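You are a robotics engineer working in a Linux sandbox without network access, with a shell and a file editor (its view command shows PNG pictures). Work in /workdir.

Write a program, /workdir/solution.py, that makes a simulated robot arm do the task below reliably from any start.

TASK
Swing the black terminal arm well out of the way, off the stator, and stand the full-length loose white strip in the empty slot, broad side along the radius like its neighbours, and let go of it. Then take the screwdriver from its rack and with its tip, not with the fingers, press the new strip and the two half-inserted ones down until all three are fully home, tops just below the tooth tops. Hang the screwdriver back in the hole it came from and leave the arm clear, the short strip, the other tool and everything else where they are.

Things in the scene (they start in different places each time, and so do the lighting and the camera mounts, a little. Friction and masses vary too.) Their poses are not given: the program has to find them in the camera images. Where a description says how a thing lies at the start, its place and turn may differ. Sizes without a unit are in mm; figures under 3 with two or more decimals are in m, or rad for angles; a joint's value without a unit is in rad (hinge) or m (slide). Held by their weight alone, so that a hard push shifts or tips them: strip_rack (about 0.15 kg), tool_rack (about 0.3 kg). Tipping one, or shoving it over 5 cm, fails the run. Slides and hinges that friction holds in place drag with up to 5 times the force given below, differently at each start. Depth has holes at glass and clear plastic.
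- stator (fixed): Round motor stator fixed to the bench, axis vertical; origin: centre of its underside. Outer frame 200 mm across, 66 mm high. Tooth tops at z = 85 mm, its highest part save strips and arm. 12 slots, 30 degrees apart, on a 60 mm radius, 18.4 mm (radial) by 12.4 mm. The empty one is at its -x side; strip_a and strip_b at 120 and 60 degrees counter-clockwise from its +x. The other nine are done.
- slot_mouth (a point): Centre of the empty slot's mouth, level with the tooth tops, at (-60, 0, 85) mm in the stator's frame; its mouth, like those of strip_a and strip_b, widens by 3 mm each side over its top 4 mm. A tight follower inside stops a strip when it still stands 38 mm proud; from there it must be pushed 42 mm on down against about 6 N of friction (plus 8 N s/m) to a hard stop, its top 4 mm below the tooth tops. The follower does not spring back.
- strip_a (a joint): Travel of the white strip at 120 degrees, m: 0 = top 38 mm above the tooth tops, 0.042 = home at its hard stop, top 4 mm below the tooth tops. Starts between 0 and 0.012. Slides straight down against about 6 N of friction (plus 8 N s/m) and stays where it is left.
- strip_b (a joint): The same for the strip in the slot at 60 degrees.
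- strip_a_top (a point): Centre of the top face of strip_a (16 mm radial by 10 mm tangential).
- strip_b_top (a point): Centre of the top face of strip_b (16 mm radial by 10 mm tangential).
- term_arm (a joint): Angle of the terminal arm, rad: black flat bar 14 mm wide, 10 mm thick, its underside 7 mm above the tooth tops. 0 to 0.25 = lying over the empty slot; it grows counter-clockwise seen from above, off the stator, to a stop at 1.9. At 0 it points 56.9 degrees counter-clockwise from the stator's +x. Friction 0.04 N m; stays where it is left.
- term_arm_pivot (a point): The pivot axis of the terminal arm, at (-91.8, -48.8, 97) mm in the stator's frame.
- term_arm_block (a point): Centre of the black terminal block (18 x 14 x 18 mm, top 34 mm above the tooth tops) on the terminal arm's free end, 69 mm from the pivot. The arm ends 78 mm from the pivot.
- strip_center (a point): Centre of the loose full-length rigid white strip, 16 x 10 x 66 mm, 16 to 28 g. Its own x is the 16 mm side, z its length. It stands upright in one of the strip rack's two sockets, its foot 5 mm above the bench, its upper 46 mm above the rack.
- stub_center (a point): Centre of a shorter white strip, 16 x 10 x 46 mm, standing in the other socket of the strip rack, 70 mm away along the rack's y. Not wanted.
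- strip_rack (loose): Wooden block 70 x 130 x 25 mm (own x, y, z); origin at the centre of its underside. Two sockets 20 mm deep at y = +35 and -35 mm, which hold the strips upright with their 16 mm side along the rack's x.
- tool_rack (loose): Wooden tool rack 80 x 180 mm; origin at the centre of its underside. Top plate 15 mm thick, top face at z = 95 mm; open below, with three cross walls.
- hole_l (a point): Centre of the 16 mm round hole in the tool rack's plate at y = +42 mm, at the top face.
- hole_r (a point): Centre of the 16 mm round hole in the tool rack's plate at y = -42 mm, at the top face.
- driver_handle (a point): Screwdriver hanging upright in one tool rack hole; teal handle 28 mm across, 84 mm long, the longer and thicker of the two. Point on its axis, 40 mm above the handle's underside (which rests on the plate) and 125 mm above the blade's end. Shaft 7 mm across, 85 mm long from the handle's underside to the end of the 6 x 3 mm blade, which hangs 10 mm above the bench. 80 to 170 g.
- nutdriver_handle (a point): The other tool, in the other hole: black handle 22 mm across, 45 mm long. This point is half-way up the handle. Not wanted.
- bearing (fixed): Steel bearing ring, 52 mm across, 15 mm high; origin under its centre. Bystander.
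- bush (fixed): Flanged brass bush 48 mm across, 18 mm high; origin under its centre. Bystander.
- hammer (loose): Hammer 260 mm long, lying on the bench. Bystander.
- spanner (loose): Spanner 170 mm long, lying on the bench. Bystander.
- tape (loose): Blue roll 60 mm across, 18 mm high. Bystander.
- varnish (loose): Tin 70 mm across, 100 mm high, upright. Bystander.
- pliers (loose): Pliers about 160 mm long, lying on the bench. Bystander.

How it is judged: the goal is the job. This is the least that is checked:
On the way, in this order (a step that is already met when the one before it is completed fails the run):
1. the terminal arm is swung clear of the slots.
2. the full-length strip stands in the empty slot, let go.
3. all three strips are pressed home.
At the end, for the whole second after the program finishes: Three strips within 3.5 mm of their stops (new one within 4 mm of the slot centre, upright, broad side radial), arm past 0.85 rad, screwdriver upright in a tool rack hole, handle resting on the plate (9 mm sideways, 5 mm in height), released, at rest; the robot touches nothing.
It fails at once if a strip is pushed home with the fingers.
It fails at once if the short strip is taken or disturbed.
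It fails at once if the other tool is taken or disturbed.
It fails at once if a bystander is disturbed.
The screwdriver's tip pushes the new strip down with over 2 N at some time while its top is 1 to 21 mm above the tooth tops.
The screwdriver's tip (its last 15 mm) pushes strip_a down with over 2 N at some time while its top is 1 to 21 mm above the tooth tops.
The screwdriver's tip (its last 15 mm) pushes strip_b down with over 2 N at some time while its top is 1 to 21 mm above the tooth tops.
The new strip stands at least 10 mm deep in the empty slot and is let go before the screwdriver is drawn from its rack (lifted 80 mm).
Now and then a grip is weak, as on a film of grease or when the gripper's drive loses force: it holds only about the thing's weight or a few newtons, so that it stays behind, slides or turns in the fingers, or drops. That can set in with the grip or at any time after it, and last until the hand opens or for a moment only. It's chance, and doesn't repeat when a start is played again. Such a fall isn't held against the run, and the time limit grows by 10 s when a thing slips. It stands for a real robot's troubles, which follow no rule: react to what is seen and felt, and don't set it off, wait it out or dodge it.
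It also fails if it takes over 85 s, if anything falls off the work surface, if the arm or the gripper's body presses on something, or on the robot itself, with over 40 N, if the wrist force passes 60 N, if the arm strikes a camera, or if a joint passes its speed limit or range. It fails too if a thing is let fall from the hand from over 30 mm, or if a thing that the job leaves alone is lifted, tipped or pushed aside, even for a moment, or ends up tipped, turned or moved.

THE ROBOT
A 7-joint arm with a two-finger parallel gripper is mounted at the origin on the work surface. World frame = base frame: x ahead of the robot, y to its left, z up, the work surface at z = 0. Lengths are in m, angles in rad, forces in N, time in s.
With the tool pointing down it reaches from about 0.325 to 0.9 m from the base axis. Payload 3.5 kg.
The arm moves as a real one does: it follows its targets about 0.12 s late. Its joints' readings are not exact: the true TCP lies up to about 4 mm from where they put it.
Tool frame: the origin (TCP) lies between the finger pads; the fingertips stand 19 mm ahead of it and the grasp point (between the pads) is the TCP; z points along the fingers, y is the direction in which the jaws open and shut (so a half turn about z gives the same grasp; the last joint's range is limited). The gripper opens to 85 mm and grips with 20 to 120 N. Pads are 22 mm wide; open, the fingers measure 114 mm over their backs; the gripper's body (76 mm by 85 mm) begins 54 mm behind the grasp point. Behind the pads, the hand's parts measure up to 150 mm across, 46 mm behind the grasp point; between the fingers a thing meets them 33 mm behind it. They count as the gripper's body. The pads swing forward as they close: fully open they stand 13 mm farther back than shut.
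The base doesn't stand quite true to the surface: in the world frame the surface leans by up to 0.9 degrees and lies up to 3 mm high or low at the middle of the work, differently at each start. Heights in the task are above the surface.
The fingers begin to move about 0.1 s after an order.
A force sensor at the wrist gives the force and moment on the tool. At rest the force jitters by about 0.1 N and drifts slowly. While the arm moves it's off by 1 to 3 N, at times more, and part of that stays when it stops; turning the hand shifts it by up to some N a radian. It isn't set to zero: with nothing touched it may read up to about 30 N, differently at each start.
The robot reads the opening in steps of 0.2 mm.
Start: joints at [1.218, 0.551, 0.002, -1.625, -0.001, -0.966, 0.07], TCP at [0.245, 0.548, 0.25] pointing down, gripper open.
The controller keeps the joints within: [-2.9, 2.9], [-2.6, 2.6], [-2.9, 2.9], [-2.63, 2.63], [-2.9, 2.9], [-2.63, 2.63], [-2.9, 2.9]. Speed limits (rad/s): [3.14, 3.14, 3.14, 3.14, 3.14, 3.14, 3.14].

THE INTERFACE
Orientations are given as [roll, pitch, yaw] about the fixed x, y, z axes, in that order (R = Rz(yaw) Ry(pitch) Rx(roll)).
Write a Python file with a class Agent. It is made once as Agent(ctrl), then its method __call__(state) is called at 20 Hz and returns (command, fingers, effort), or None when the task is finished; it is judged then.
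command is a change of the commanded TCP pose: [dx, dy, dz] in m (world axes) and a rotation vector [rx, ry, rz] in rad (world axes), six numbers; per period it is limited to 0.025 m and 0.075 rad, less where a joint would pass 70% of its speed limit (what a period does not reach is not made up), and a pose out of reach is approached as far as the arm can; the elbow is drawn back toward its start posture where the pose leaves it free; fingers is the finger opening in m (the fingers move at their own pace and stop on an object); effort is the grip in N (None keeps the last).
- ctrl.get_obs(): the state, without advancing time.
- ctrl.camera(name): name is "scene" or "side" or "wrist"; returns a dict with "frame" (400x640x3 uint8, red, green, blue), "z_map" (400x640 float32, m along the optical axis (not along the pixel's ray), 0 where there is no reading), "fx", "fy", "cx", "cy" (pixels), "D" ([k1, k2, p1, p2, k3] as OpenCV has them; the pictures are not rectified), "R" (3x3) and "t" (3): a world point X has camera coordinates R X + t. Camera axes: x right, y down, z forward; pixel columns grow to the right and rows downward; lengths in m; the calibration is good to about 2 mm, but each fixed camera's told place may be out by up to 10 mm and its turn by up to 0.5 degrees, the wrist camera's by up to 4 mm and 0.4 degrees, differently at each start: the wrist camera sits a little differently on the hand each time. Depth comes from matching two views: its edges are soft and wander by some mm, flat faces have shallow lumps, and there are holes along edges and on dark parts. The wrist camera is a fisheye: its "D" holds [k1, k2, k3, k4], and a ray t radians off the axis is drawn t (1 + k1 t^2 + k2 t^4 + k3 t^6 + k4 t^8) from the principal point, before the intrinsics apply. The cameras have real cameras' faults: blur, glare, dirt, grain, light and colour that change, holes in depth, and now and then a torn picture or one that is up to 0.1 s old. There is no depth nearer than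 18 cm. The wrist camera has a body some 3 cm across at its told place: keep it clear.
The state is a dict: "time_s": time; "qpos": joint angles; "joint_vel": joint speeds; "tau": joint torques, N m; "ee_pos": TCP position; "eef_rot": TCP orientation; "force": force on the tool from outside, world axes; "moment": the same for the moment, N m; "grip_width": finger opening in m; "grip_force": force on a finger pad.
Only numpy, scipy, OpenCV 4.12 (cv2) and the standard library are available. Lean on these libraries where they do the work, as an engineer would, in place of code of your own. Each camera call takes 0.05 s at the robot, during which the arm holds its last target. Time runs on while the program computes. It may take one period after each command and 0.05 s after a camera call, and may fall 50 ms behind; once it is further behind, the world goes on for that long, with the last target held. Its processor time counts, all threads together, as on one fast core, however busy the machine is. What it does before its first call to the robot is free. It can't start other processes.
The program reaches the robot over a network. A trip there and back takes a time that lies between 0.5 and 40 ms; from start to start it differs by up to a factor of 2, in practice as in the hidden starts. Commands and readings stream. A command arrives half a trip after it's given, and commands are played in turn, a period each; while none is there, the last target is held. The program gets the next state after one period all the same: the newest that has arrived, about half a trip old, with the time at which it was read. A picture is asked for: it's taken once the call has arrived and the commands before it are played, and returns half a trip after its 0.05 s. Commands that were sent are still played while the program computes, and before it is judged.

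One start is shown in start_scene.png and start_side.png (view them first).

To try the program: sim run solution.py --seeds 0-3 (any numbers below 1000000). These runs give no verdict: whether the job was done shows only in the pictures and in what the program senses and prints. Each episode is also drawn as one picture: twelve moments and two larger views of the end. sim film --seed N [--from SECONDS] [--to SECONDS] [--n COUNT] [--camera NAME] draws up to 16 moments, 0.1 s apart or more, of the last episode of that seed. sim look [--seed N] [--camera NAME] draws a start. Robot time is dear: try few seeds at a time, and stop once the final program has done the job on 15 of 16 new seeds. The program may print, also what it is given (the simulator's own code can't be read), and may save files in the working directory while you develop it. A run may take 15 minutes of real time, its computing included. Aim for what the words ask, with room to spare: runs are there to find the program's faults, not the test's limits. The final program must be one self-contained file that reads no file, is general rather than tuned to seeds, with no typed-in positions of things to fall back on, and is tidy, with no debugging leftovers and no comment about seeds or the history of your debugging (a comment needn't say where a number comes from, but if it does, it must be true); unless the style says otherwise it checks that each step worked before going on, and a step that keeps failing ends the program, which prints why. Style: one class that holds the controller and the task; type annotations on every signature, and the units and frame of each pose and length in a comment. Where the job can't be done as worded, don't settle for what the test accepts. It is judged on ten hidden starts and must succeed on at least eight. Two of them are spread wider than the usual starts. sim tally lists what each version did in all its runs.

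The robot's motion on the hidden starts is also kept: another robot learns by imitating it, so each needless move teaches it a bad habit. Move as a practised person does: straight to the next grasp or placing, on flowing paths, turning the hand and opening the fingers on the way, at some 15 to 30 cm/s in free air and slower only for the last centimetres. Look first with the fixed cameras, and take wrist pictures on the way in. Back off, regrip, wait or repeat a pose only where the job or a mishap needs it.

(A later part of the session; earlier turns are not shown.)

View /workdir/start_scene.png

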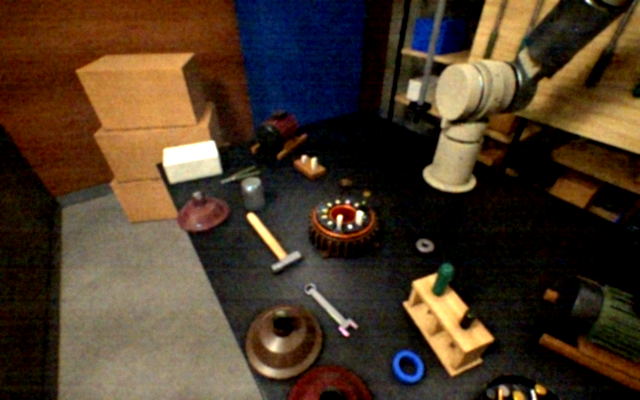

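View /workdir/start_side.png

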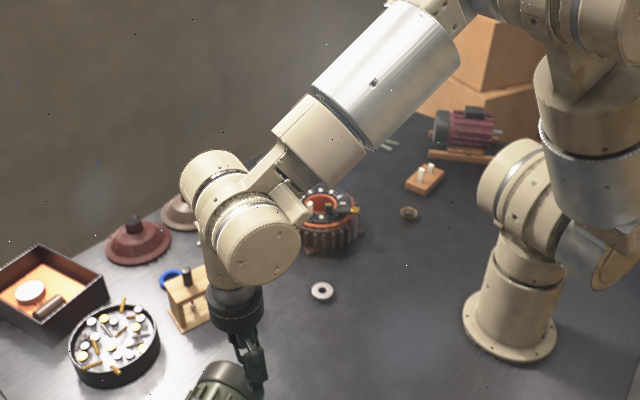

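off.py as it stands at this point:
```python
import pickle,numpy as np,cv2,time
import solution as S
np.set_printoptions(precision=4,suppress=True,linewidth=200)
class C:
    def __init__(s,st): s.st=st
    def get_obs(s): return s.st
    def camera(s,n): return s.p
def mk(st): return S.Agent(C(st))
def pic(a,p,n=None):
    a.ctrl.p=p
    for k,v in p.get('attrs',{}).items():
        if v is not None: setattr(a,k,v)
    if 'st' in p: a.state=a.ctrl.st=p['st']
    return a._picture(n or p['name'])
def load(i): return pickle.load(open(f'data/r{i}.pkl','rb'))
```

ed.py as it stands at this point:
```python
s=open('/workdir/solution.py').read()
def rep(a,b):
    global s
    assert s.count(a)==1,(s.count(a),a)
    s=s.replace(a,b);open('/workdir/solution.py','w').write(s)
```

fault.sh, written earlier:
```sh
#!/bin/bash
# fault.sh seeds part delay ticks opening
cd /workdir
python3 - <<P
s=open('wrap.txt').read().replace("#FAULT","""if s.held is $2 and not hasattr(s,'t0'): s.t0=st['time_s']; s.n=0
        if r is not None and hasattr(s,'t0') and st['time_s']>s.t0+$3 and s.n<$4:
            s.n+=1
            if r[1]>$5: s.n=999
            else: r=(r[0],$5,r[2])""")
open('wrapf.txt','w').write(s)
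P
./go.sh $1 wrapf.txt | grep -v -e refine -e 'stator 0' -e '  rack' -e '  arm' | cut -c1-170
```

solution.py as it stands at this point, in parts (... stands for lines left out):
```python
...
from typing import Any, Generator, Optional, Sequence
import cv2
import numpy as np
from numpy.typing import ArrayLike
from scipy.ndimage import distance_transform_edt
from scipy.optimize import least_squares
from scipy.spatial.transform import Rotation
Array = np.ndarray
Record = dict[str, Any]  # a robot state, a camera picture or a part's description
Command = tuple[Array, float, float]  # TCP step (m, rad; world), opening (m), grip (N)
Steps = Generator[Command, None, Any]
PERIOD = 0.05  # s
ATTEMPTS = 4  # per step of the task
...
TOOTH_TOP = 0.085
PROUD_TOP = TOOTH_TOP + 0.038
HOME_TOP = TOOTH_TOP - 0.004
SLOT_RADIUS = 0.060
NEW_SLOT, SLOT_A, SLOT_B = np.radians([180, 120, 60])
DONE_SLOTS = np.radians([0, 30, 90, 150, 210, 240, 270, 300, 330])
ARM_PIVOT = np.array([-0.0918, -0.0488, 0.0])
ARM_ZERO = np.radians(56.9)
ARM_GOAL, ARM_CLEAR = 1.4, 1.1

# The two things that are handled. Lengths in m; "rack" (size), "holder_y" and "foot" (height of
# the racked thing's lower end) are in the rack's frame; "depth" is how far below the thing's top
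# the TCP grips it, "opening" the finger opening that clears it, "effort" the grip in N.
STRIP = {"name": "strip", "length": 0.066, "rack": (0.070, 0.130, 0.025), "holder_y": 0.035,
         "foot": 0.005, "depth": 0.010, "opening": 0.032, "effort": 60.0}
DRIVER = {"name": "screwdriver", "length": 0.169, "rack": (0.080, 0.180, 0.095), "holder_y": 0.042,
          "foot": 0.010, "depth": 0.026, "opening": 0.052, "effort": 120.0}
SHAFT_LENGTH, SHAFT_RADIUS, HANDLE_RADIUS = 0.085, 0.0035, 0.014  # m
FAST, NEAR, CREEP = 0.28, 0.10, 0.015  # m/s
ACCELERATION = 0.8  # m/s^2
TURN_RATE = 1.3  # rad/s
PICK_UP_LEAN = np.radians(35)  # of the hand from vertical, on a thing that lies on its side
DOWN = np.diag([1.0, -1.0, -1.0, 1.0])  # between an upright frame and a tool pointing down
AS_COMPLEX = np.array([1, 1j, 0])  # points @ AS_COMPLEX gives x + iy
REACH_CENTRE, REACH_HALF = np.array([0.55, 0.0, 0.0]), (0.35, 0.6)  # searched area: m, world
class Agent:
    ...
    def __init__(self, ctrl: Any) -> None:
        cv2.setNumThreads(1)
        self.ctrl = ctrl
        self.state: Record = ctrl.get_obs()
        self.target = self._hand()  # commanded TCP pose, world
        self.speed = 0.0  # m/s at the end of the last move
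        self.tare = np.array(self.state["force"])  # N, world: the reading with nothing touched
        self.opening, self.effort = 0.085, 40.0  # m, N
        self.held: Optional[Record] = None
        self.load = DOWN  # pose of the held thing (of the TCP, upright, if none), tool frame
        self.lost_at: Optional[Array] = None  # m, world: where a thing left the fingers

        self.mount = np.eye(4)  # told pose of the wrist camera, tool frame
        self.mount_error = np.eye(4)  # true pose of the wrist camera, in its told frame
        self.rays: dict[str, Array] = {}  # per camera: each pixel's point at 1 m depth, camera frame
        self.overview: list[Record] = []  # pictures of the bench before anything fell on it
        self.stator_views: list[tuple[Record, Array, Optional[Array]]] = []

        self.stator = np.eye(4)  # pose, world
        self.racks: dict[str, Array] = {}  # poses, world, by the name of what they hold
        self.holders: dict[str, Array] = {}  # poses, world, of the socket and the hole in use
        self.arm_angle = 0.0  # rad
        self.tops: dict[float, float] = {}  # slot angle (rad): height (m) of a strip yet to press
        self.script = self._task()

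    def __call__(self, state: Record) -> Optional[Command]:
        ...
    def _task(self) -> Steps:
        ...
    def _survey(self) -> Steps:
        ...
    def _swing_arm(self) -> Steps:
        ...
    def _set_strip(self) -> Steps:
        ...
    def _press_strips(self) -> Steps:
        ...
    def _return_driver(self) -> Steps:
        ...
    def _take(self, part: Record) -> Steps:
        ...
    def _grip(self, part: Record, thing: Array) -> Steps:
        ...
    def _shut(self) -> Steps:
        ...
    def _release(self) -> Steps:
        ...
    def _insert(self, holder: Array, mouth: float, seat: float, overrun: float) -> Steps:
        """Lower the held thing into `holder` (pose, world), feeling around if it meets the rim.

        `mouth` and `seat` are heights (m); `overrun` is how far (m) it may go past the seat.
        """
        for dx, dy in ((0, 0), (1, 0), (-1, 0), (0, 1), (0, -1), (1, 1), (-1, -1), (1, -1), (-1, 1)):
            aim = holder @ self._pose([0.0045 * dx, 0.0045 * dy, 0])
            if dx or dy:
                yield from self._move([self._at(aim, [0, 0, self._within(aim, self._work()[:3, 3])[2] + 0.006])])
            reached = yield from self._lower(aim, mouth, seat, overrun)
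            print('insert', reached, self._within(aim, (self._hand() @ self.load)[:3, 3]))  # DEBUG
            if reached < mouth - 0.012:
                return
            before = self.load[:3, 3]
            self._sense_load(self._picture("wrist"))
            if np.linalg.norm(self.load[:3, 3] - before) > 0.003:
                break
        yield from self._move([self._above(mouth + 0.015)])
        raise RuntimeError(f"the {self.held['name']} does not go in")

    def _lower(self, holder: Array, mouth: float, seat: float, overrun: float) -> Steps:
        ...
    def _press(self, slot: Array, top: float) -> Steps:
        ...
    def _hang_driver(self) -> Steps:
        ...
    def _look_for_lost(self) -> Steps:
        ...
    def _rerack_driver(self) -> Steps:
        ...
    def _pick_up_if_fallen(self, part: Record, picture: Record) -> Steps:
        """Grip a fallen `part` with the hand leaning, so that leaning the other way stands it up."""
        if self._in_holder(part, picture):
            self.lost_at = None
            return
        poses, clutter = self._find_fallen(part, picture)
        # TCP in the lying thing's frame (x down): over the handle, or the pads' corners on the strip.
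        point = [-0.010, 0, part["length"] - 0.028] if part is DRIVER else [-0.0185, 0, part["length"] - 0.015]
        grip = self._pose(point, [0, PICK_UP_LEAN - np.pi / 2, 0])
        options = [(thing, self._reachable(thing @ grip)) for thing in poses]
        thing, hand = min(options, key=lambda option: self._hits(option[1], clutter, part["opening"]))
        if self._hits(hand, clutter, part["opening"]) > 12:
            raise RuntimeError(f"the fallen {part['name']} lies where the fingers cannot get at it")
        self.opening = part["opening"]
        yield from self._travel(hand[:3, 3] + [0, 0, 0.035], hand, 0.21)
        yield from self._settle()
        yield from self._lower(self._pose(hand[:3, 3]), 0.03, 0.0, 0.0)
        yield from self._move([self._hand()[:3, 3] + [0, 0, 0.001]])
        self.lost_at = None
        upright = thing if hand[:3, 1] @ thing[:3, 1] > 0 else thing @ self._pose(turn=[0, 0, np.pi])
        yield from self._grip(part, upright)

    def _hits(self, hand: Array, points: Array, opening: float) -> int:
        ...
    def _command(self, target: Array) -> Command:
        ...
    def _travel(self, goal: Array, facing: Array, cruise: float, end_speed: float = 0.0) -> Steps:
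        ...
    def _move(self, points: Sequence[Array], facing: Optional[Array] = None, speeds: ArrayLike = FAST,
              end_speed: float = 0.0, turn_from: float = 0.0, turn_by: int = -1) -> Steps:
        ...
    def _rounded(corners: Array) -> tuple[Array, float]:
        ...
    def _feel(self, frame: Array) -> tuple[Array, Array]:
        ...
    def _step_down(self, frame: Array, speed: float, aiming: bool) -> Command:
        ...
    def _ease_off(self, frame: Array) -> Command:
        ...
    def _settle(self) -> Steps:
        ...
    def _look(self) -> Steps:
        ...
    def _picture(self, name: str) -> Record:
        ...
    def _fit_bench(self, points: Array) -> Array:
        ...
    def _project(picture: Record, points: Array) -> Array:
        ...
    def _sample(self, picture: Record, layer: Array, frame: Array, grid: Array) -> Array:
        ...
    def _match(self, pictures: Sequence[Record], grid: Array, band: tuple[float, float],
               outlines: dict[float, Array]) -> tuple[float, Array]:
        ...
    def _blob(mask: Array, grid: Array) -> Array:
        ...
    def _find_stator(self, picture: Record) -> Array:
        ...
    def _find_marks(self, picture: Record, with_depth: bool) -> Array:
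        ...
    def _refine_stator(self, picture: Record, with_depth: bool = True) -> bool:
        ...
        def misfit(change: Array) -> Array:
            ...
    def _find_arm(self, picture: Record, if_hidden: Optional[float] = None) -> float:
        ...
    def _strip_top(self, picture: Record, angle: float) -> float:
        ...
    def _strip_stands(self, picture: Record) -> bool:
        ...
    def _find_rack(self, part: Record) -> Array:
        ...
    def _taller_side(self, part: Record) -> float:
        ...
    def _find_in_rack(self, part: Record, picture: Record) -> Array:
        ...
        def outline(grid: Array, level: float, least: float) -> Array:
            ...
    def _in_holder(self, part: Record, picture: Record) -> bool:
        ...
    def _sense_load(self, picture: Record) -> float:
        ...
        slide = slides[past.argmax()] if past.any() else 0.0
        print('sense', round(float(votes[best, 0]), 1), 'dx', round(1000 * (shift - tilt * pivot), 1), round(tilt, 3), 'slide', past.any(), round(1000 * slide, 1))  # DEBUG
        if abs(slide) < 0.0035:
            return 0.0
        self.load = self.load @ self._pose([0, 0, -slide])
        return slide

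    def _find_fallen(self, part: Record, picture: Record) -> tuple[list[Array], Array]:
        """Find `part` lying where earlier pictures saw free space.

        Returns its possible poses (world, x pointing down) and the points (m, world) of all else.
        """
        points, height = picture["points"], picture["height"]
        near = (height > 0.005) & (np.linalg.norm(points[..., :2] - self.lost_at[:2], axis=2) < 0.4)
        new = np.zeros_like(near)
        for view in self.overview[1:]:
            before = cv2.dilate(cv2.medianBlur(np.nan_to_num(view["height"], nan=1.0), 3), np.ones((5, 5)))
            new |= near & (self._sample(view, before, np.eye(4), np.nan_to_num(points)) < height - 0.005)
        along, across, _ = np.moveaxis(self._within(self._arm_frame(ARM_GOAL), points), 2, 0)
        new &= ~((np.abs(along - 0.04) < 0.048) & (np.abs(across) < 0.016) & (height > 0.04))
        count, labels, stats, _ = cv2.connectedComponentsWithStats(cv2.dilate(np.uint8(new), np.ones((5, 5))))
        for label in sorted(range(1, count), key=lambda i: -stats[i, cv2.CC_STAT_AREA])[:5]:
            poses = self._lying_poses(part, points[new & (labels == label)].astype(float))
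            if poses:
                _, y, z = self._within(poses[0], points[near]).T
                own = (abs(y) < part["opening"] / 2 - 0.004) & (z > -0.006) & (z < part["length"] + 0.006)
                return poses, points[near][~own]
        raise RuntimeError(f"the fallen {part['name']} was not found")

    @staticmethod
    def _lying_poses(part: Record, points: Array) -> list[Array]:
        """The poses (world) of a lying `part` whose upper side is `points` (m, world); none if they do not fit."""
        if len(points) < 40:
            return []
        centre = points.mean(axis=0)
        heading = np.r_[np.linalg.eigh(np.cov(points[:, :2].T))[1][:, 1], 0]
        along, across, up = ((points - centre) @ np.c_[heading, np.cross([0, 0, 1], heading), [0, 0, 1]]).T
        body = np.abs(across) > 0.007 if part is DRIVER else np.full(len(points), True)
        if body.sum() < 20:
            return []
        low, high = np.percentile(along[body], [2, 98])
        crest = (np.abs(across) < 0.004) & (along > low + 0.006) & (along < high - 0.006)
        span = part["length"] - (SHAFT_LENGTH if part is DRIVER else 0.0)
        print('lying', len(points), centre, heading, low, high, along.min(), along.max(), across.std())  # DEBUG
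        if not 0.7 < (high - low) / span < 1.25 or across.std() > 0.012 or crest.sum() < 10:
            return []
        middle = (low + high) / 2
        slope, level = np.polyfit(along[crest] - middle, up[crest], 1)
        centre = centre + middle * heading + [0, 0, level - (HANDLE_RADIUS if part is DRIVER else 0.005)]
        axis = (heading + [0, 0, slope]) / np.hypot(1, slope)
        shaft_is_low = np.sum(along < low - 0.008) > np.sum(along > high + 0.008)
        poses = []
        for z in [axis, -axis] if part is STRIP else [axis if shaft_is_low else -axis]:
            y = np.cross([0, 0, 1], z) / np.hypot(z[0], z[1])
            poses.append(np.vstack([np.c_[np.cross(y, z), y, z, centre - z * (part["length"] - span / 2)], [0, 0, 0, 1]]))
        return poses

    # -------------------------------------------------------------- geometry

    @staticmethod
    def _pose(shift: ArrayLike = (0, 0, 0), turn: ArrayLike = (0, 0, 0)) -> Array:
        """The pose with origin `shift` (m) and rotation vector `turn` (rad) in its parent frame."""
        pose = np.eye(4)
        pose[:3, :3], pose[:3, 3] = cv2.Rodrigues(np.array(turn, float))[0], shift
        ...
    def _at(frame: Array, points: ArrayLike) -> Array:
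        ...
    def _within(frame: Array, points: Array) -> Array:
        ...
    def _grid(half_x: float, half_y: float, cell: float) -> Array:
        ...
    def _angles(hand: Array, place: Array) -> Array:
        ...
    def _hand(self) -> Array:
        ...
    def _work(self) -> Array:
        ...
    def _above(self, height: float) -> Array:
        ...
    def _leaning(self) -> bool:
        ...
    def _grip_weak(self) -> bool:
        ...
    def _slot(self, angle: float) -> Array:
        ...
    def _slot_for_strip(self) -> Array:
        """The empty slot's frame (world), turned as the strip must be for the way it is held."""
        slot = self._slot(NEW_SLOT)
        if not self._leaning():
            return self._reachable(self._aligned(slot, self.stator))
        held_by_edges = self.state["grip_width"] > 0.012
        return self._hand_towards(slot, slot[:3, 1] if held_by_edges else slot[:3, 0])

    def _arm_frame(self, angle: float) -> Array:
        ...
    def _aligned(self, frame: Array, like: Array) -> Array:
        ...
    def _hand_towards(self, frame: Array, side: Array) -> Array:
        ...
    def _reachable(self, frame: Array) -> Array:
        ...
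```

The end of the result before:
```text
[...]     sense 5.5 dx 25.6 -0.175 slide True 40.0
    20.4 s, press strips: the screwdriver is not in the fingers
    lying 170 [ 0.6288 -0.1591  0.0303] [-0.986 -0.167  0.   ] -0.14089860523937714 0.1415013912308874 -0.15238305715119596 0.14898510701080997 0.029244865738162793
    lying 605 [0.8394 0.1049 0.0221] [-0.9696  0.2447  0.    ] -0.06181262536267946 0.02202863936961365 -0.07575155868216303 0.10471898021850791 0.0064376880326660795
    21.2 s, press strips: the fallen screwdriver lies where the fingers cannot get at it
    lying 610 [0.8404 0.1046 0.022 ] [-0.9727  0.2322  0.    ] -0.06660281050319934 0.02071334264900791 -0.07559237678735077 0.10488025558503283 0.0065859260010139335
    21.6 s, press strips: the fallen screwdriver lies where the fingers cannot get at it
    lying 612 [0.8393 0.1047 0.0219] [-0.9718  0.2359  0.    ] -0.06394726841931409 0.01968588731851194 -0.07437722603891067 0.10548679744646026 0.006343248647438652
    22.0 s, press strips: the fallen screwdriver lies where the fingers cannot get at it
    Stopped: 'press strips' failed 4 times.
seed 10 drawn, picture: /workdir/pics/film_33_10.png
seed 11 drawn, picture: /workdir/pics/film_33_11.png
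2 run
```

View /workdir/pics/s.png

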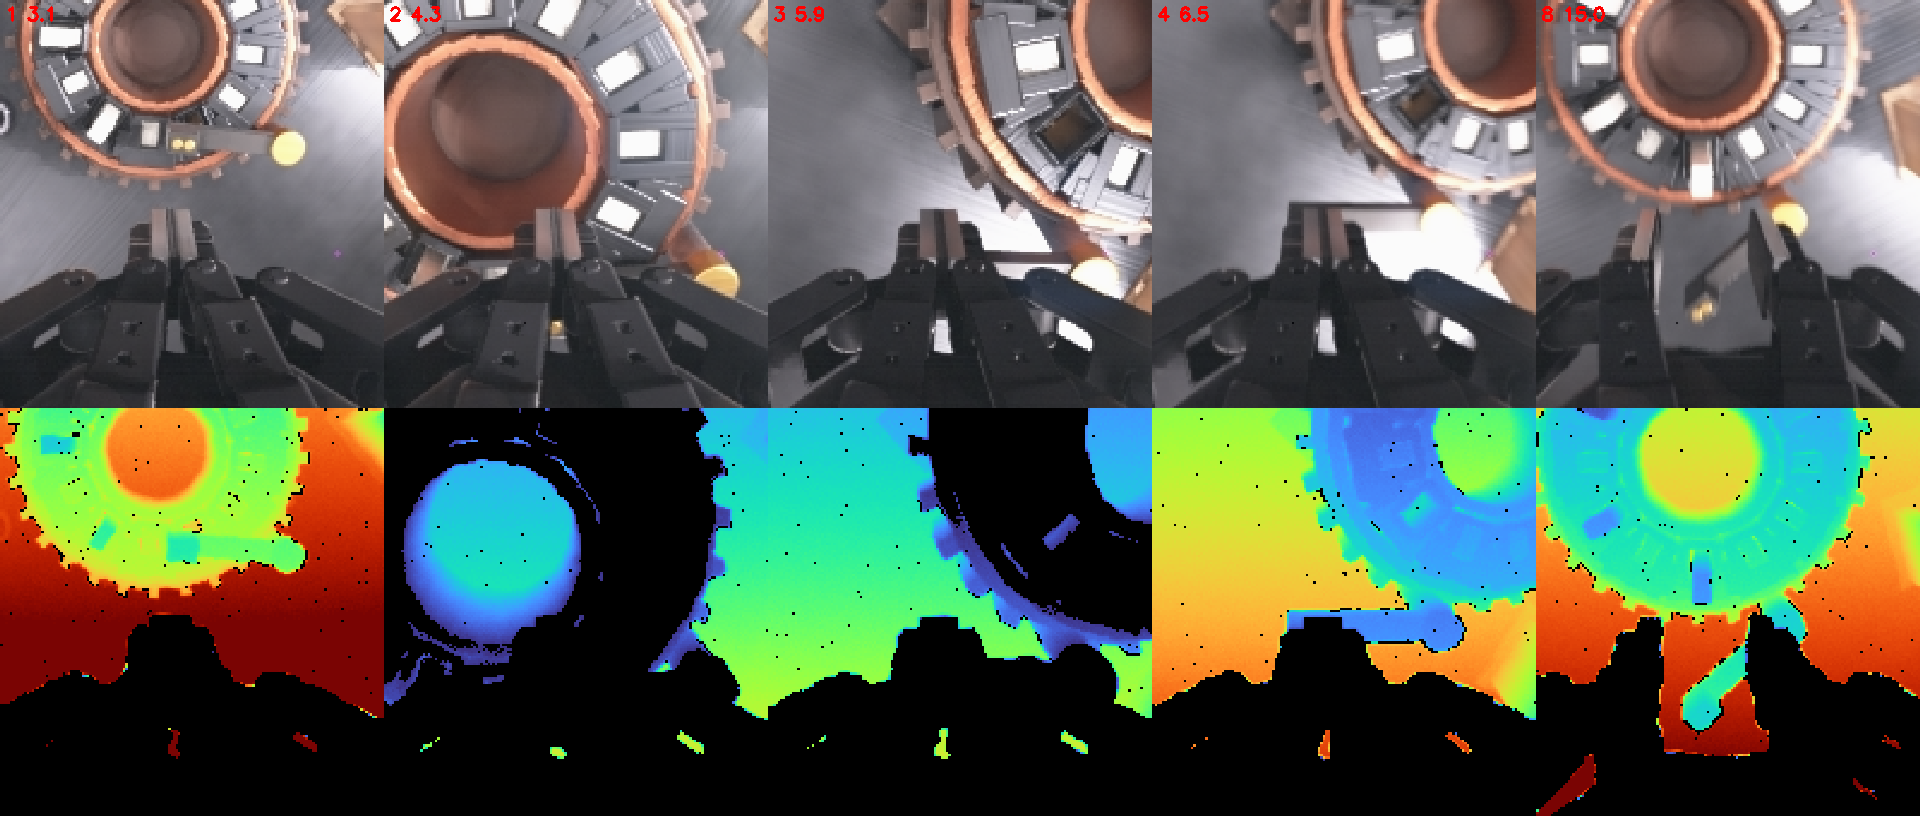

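```bash
cd /workdir; sim film --seed 8 --from 14 --to 24 --n 12 --camera side; sim film --seed 8 --from 14 --to 24 --n 12 --camera wrist; python3 trk.py 8 11 28; python3 - <<'E'
from off import *
o=[]
for i in (8,9,10,11):
    P,tr=load(i);o.append(np.hstack([cv2.resize(P[j]['frame'][50:350,120:520,::-1],None,fx=1.7,fy=1.7) for j in (-2,-1)]))
cv2.imwrite('pics/s.png',np.vstack(o))
E
```

View /workdir/pics/s.png

View /workdir/pics/d.png

```text
picture: /workdir/pics/part_0_8.png
picture: /workdir/pics/part_1_8.png
(np.float64(0.0003138366687880093), np.float64(0.13999999999999996))
```

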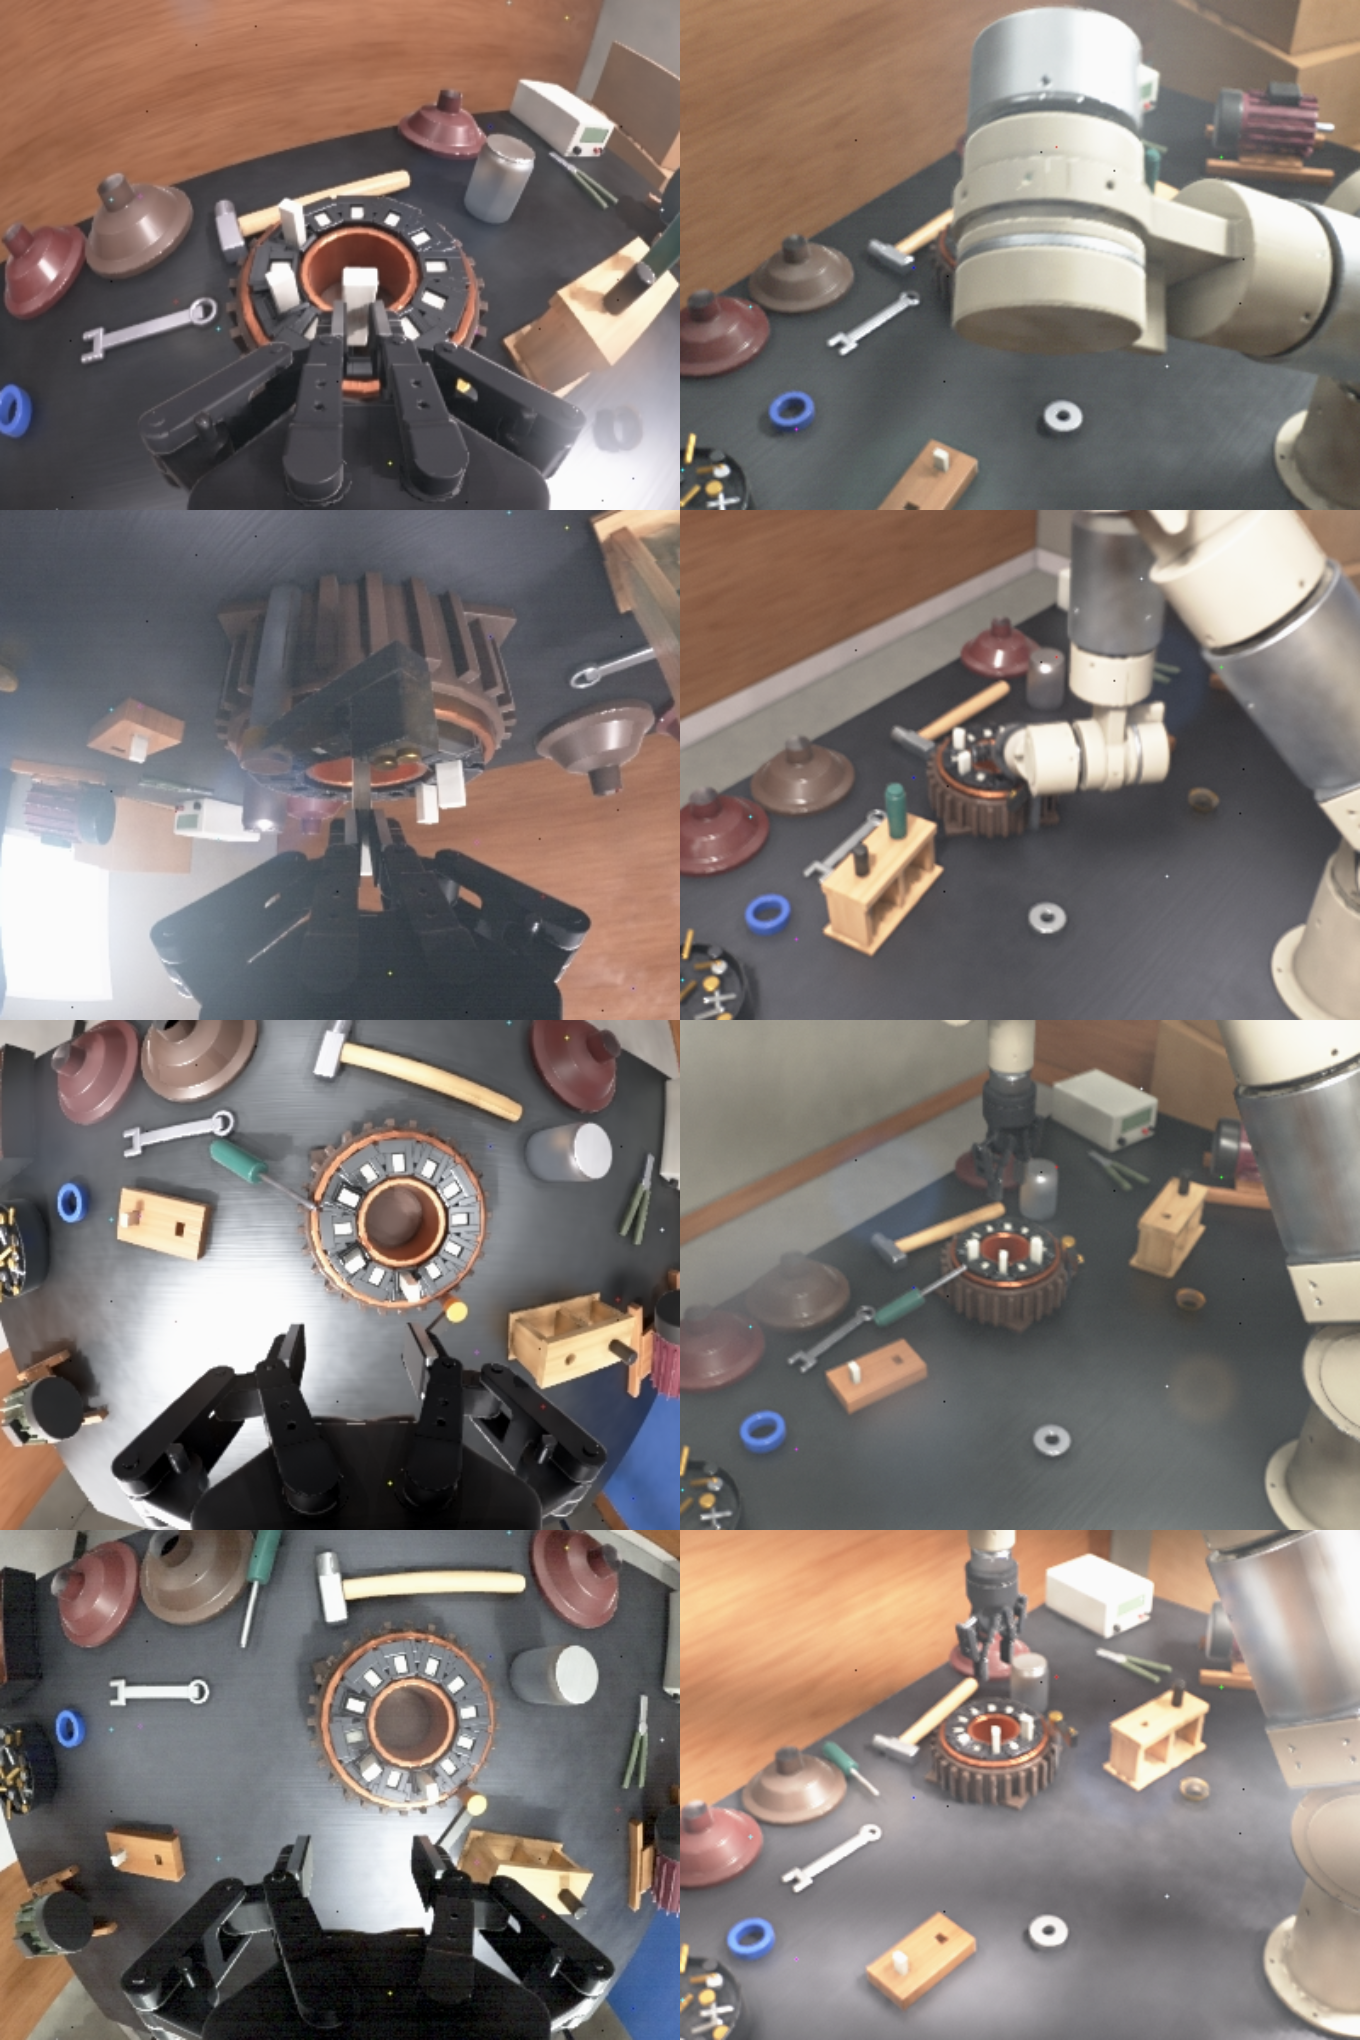

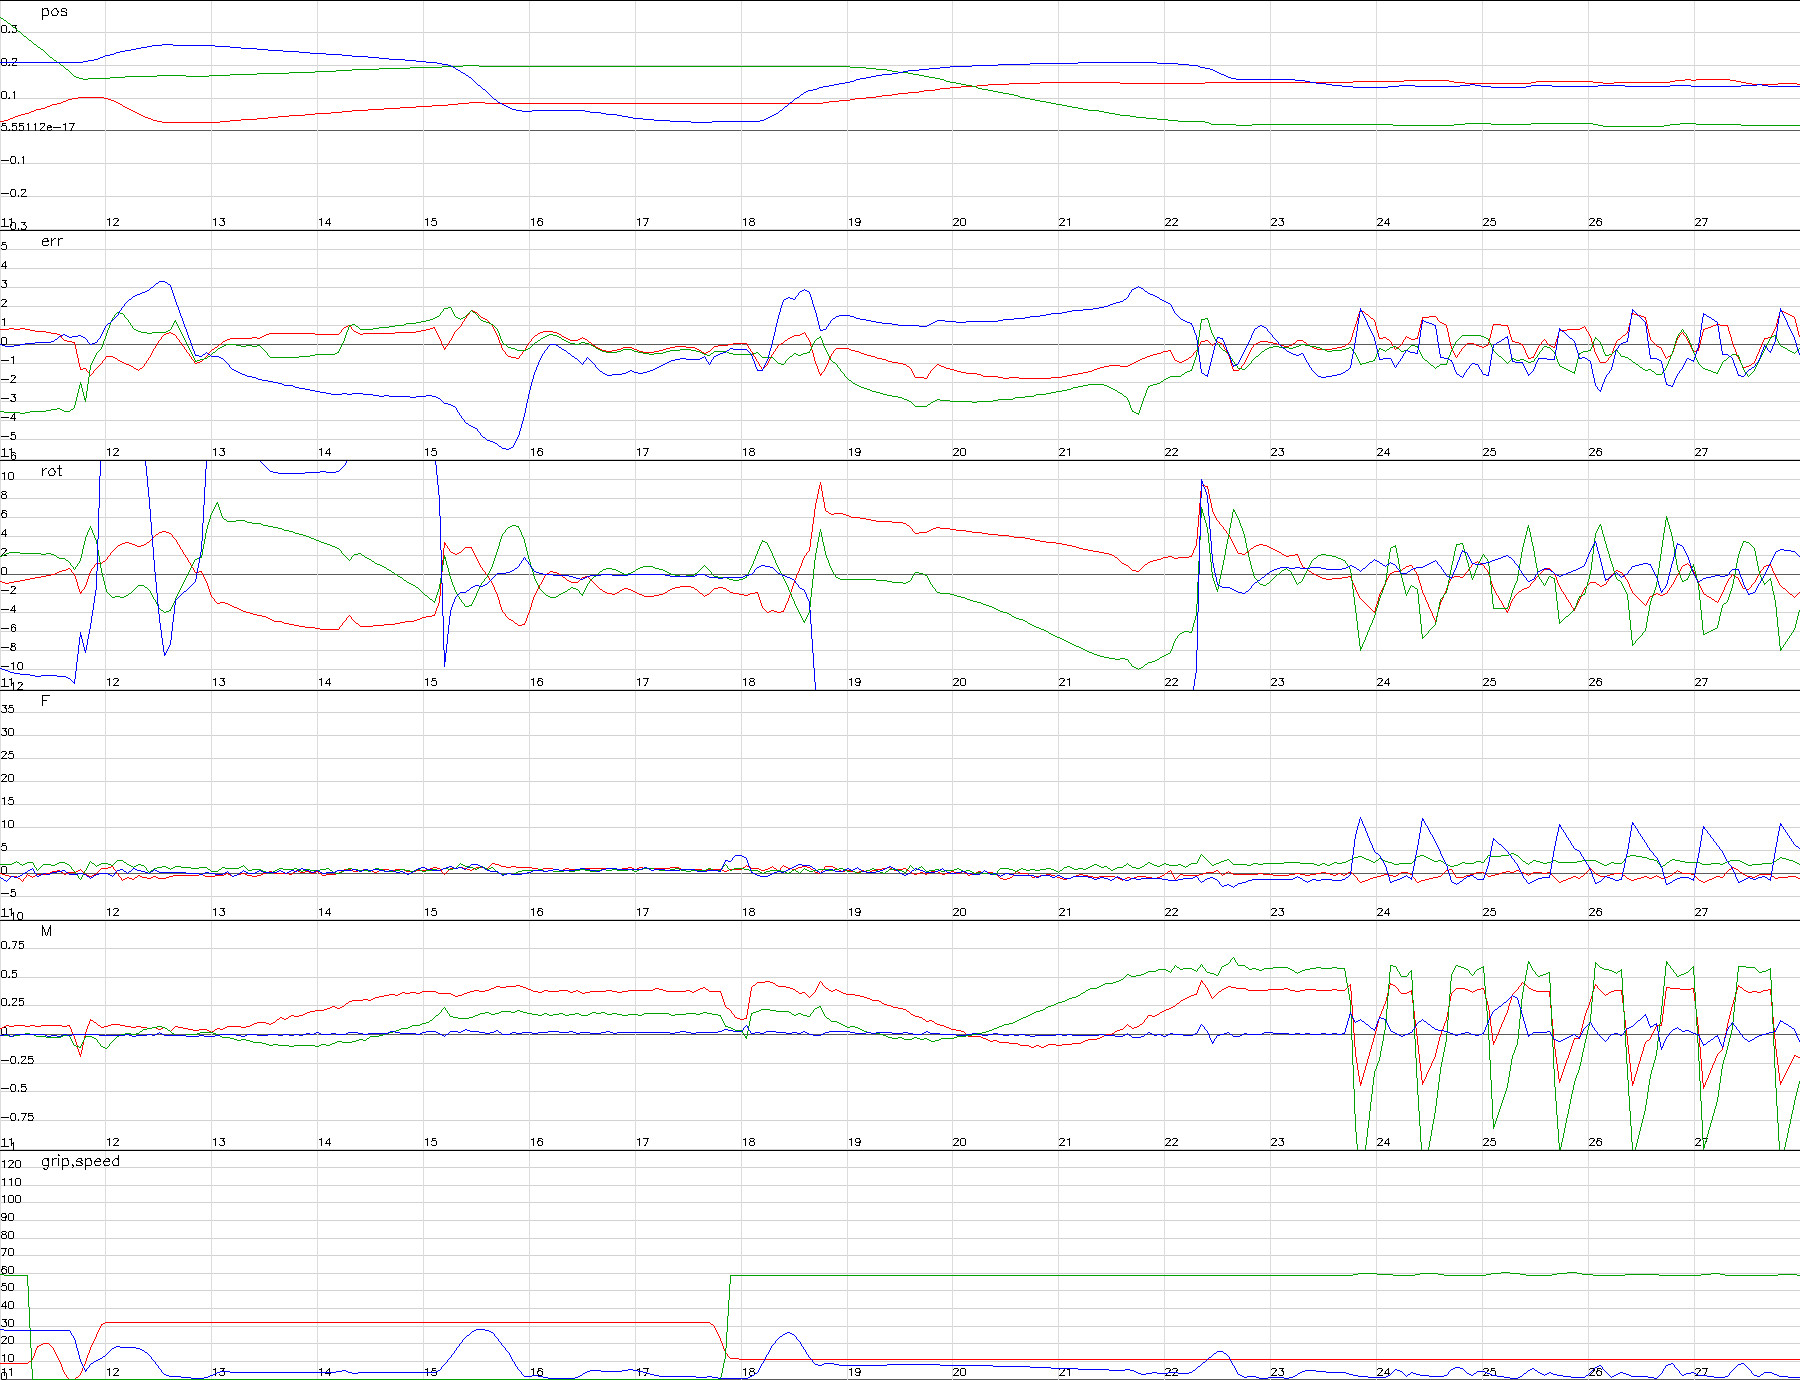

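```bash
cd /workdir; cp data/r10.pkl data/r910.pkl; cp data/r11.pkl data/r911.pkl; python3 - <<'E'
import ed
from ed import rep
rep("ARM_GOAL, ARM_CLEAR = 1.4, 1.1","ARM_GOAL, ARM_CLEAR = 1.5, 1.1")
rep("self._within(self._arm_frame(ARM_GOAL), points), 2, 0)","self._within(self._arm_frame(self.arm_angle), points), 2, 0)")
rep("(np.abs(across) < 0.016) & (height > 0.04))\n","(np.abs(across) < 0.016) & (height > 0.04))\n        new = cv2.morphologyEx(np.uint8(new), cv2.MORPH_OPEN, np.ones((2, 2))).astype(bool) & new\n")
a=ed.s.index("        centre = points.mean(axis=0)\n        heading");b=ed.s.index("    # -------------------------------------------------------------- geometry")
rep(ed.s[a:b],'''        for _ in range(2):
            centre = points.mean(axis=0)
            axis = np.linalg.eigh(np.cov(points.T))[1][:, 2]
            side = np.cross([0, 0, 1], axis) / np.hypot(axis[0], axis[1])
            normal = np.cross(axis, side)
            along, across, up = ((points - centre) @ np.c_[axis, side, normal]).T
            points = points[np.hypot(across, up) <= np.percentile(np.hypot(across, up), 96)]
        counts, edges = np.histogram(along, np.arange(-0.15, 0.15, 0.002))
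        span = part["length"] - (SHAFT_LENGTH if part is DRIVER else 0.0)  # m: the strip, or the handle
        middle = edges[np.convolve(counts, np.ones(round(span / 0.002)), "same").argmax()]
        body = np.abs(along - middle) < span / 2 + 0.004
        low, high = np.percentile(along[body], [2, 98])
        middle = (low + high) / 2
        crest = (np.abs(across) < 0.0035) & (np.abs(along - middle) < span / 2 - 0.01)
        print('lying', len(points), centre, axis, low, high, along.min(), along.max(), across.std())  # DEBUG
        if high - low < 0.8 * span or np.ptp(along) > 1.25 * part["length"] or across.std() > 0.01 or crest.sum() < 10:
            return [], 0.0
        thickness = 2 * HANDLE_RADIUS if part is DRIVER else 0.010 if across.std() > 0.0037 else 0.016
        slope, level = np.polyfit(along[crest] - middle, up[crest], 1)
        centre = centre + middle * axis + (level - thickness / 2) * normal
        axis = (axis + slope * normal) / np.hypot(1, slope)
        handle_way = 1 if np.sum(along < low - 0.008) > np.sum(along > high + 0.008) else -1
        poses = []
        for way in (1, -1) if part is STRIP else (handle_way,):
            y, z = way * side, way * axis
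            poses.append(np.vstack([np.c_[np.cross(y, z), y, z, centre - z * (part["length"] - span / 2)], [0, 0, 0, 1]]))
        return poses, thickness

''')
rep('''-> list[Array]:
        """The poses (world) of a lying `part` whose upper side is `points` (m, world); none if they do not fit."""
        if len(points) < 40:
            return []''','''-> tuple[list[Array], float]:
        """The poses (world) and thickness (m) of a lying `part` whose upper side is `points` (m, world), if they fit."""
        if len(points) < 40:
            return [], 0.0''')
rep("poses = self._lying_poses(","poses, thickness = self._lying_poses(")
rep("return poses, points[near][~own]","return poses, thickness, points[near][~own]")
rep("-> tuple[list[Array], Array]:","-> tuple[list[Array], float, Array]:")
rep("(world, x pointing down) and the points","(world, x pointing down), its size (m) along x, and the points")
rep("poses, clutter = self._find_fallen(part, picture)","poses, self.fallen_thickness, clutter = self._find_fallen(part, picture)")
rep("""# TCP in the lying thing's frame (x down): over the handle, or the pads' corners on the strip.
        point = [-0.010, 0, part["length"] - 0.028] if part is DRIVER else [-0.0185, 0, part["length"] - 0.015]""",
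"""# TCP (m) in the lying thing's frame, x down: the pads' corners reach nearly to its underside.
        point = [self.fallen_thickness / 2 - 0.0225, 0, part["length"] - part["depth"] - 0.004]""")
rep("""        thing, hand = min(options,""","""        if part is STRIP:  # take the end that leaves the camera on the hand's upper side at the stator
            options = [(thing, hand) for thing, hand in options if hand[:3, 1] @ thing[:3, 1] > 0]
        thing, hand = min(options,""")
rep("""        held_by_edges = self.state["grip_width"] > 0.012
        return self._hand_towards(slot, slot[:3, 1] if held_by_edges else slot[:3, 0])""","""        return self._hand_towards(slot, slot[:3, 1] if self.fallen_thickness < 0.013 else slot[:3, 0])""")
rep("where a thing left the fingers\n","where a thing left the fingers\n        self.fallen_thickness = 0.0  # m: how high the thing picked up last lay on its side\n")
rep("""[2] + 0.006])])
""","""[2] + 0.008])])
                yield from self._settle()
""")
E
./fault.sh 12,13 DRIVER 3.0 400 0.0279; python3 trk.py 13 17 33
```

View /workdir/pics/d.png

```text
seed 12: ran (35.26 s, 0.07 s of it while the program computed)
  peaks : {'wrist_N': 20.46, 'joint_speed': 0.33}
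    inspect 9090 132 [-0.0004  0.0353  0.    ] [-0.001  -0.0075  0.    ]
    sense 0.0 dx 0.0 0.0 slide True 0.5
    sense 10.6 dx 0.4 -0.008 slide True 0.5
    insert 0.057988616785463236 [0.0002 0.0003 0.0577]
    tops dict_values([0.11743548512458801, 0.11799405515193939, 0.12147153168916702])
    inspect 11809 478 [ 0.0002 -0.0415  0.    ] [-0.0029 -0.0007  0.    ]
    sense 19.7 dx 0.0 0.0 slide True 1.5
    sense 30.9 dx -0.6 0.008 slide True -0.0
    press [ 0.0424 -0.3959 54.5209] [-1.9839 -0.6887 18.2653] 12.230925255938317 0.08166299386285335
    sense 35.3 dx 1.4 -0.008 slide False 0.0
    press [ 1.1638 -0.1648 80.8664] [ 0.3017 -0.2934 17.1411] 11.53415062663262 0.081
    sense 33.4 dx 1.7 -0.01 slide False 0.0
    press [ 1.9578  0.8042 80.4802] [-0.1179  1.3116 17.1468] 4.846445718738334 0.081
    sense 35.9 dx -0.6 0.005 slide False 0.0
    top 0.08074815571308136 True
    top 0.08097518980503082 True
    top 0.08115312457084656 True
    sense 35.3 dx -0.9 0.008 slide False 0.0
    insert 0.008997019084821867 [0.001  0.0001 0.0089]
    Done: arm swung clear, three strips home, screwdriver back in its hole.
seed 13: ran (34.84 s, 0.08 s of it while the program computed)
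  peaks : {'wrist_N': 20.47, 'joint_speed': 0.31}
    inspect 9053 138 [0.0007 0.0354 0.    ] [ 0.0031 -0.0093  0.    ]
    sense 0.0 dx 0.0 0.0 slide True -0.5
    sense 14.8 dx -0.4 0.008 slide True -1.0
    insert 0.0582546119318512 [0.0004 0.0002 0.0578]
    tops dict_values([0.1177709549665451, 0.11291974037885666, 0.12129318714141846])
    inspect 11879 471 [0.0003 0.0423 0.    ] [ 0.001 -0.004  0.   ]
    sense 29.7 dx 0.1 -0.008 slide True -0.0
    sense 38.3 dx 1.9 -0.01 slide True 5.0
    press [ 0.62    0.7887 49.4996] [-1.3451  1.2637 20.1629] 12.629196868016466 0.08217231363218663
    sense 40.5 dx 2.1 -0.018 slide False 0.0
    press [ 0.1275 -0.3298 81.1279] [-0.7204 -1.2445 16.6181] 6.130214428628181 0.08129859531526826
    sense 39.1 dx -1.0 0.012 slide False 0.0
    press [ 1.9668  1.1451 80.6048] [-0.0793  1.3591 18.0485] 5.352055428950428 0.0817138221928504
    sense 36.8 dx -1.8 0.02 slide False 0.0
    top 0.08083980530500412 True
    top 0.08052882552146912 True
    top 0.08088299632072449 True
    sense 38.2 dx 0.1 -0.005 slide False 0.0
    insert 0.008973282372735694 [0.0009 0.0003 0.0089]
    Done: arm swung clear, three strips home, screwdriver back in its hole.
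seed 12 drawn, picture: /workdir/pics/film_35_12.png
seed 13 drawn, picture: /workdir/pics/film_35_13.png
2 run
(np.float64(0.0002641906744244281), np.float64(0.12499999999999996))
```

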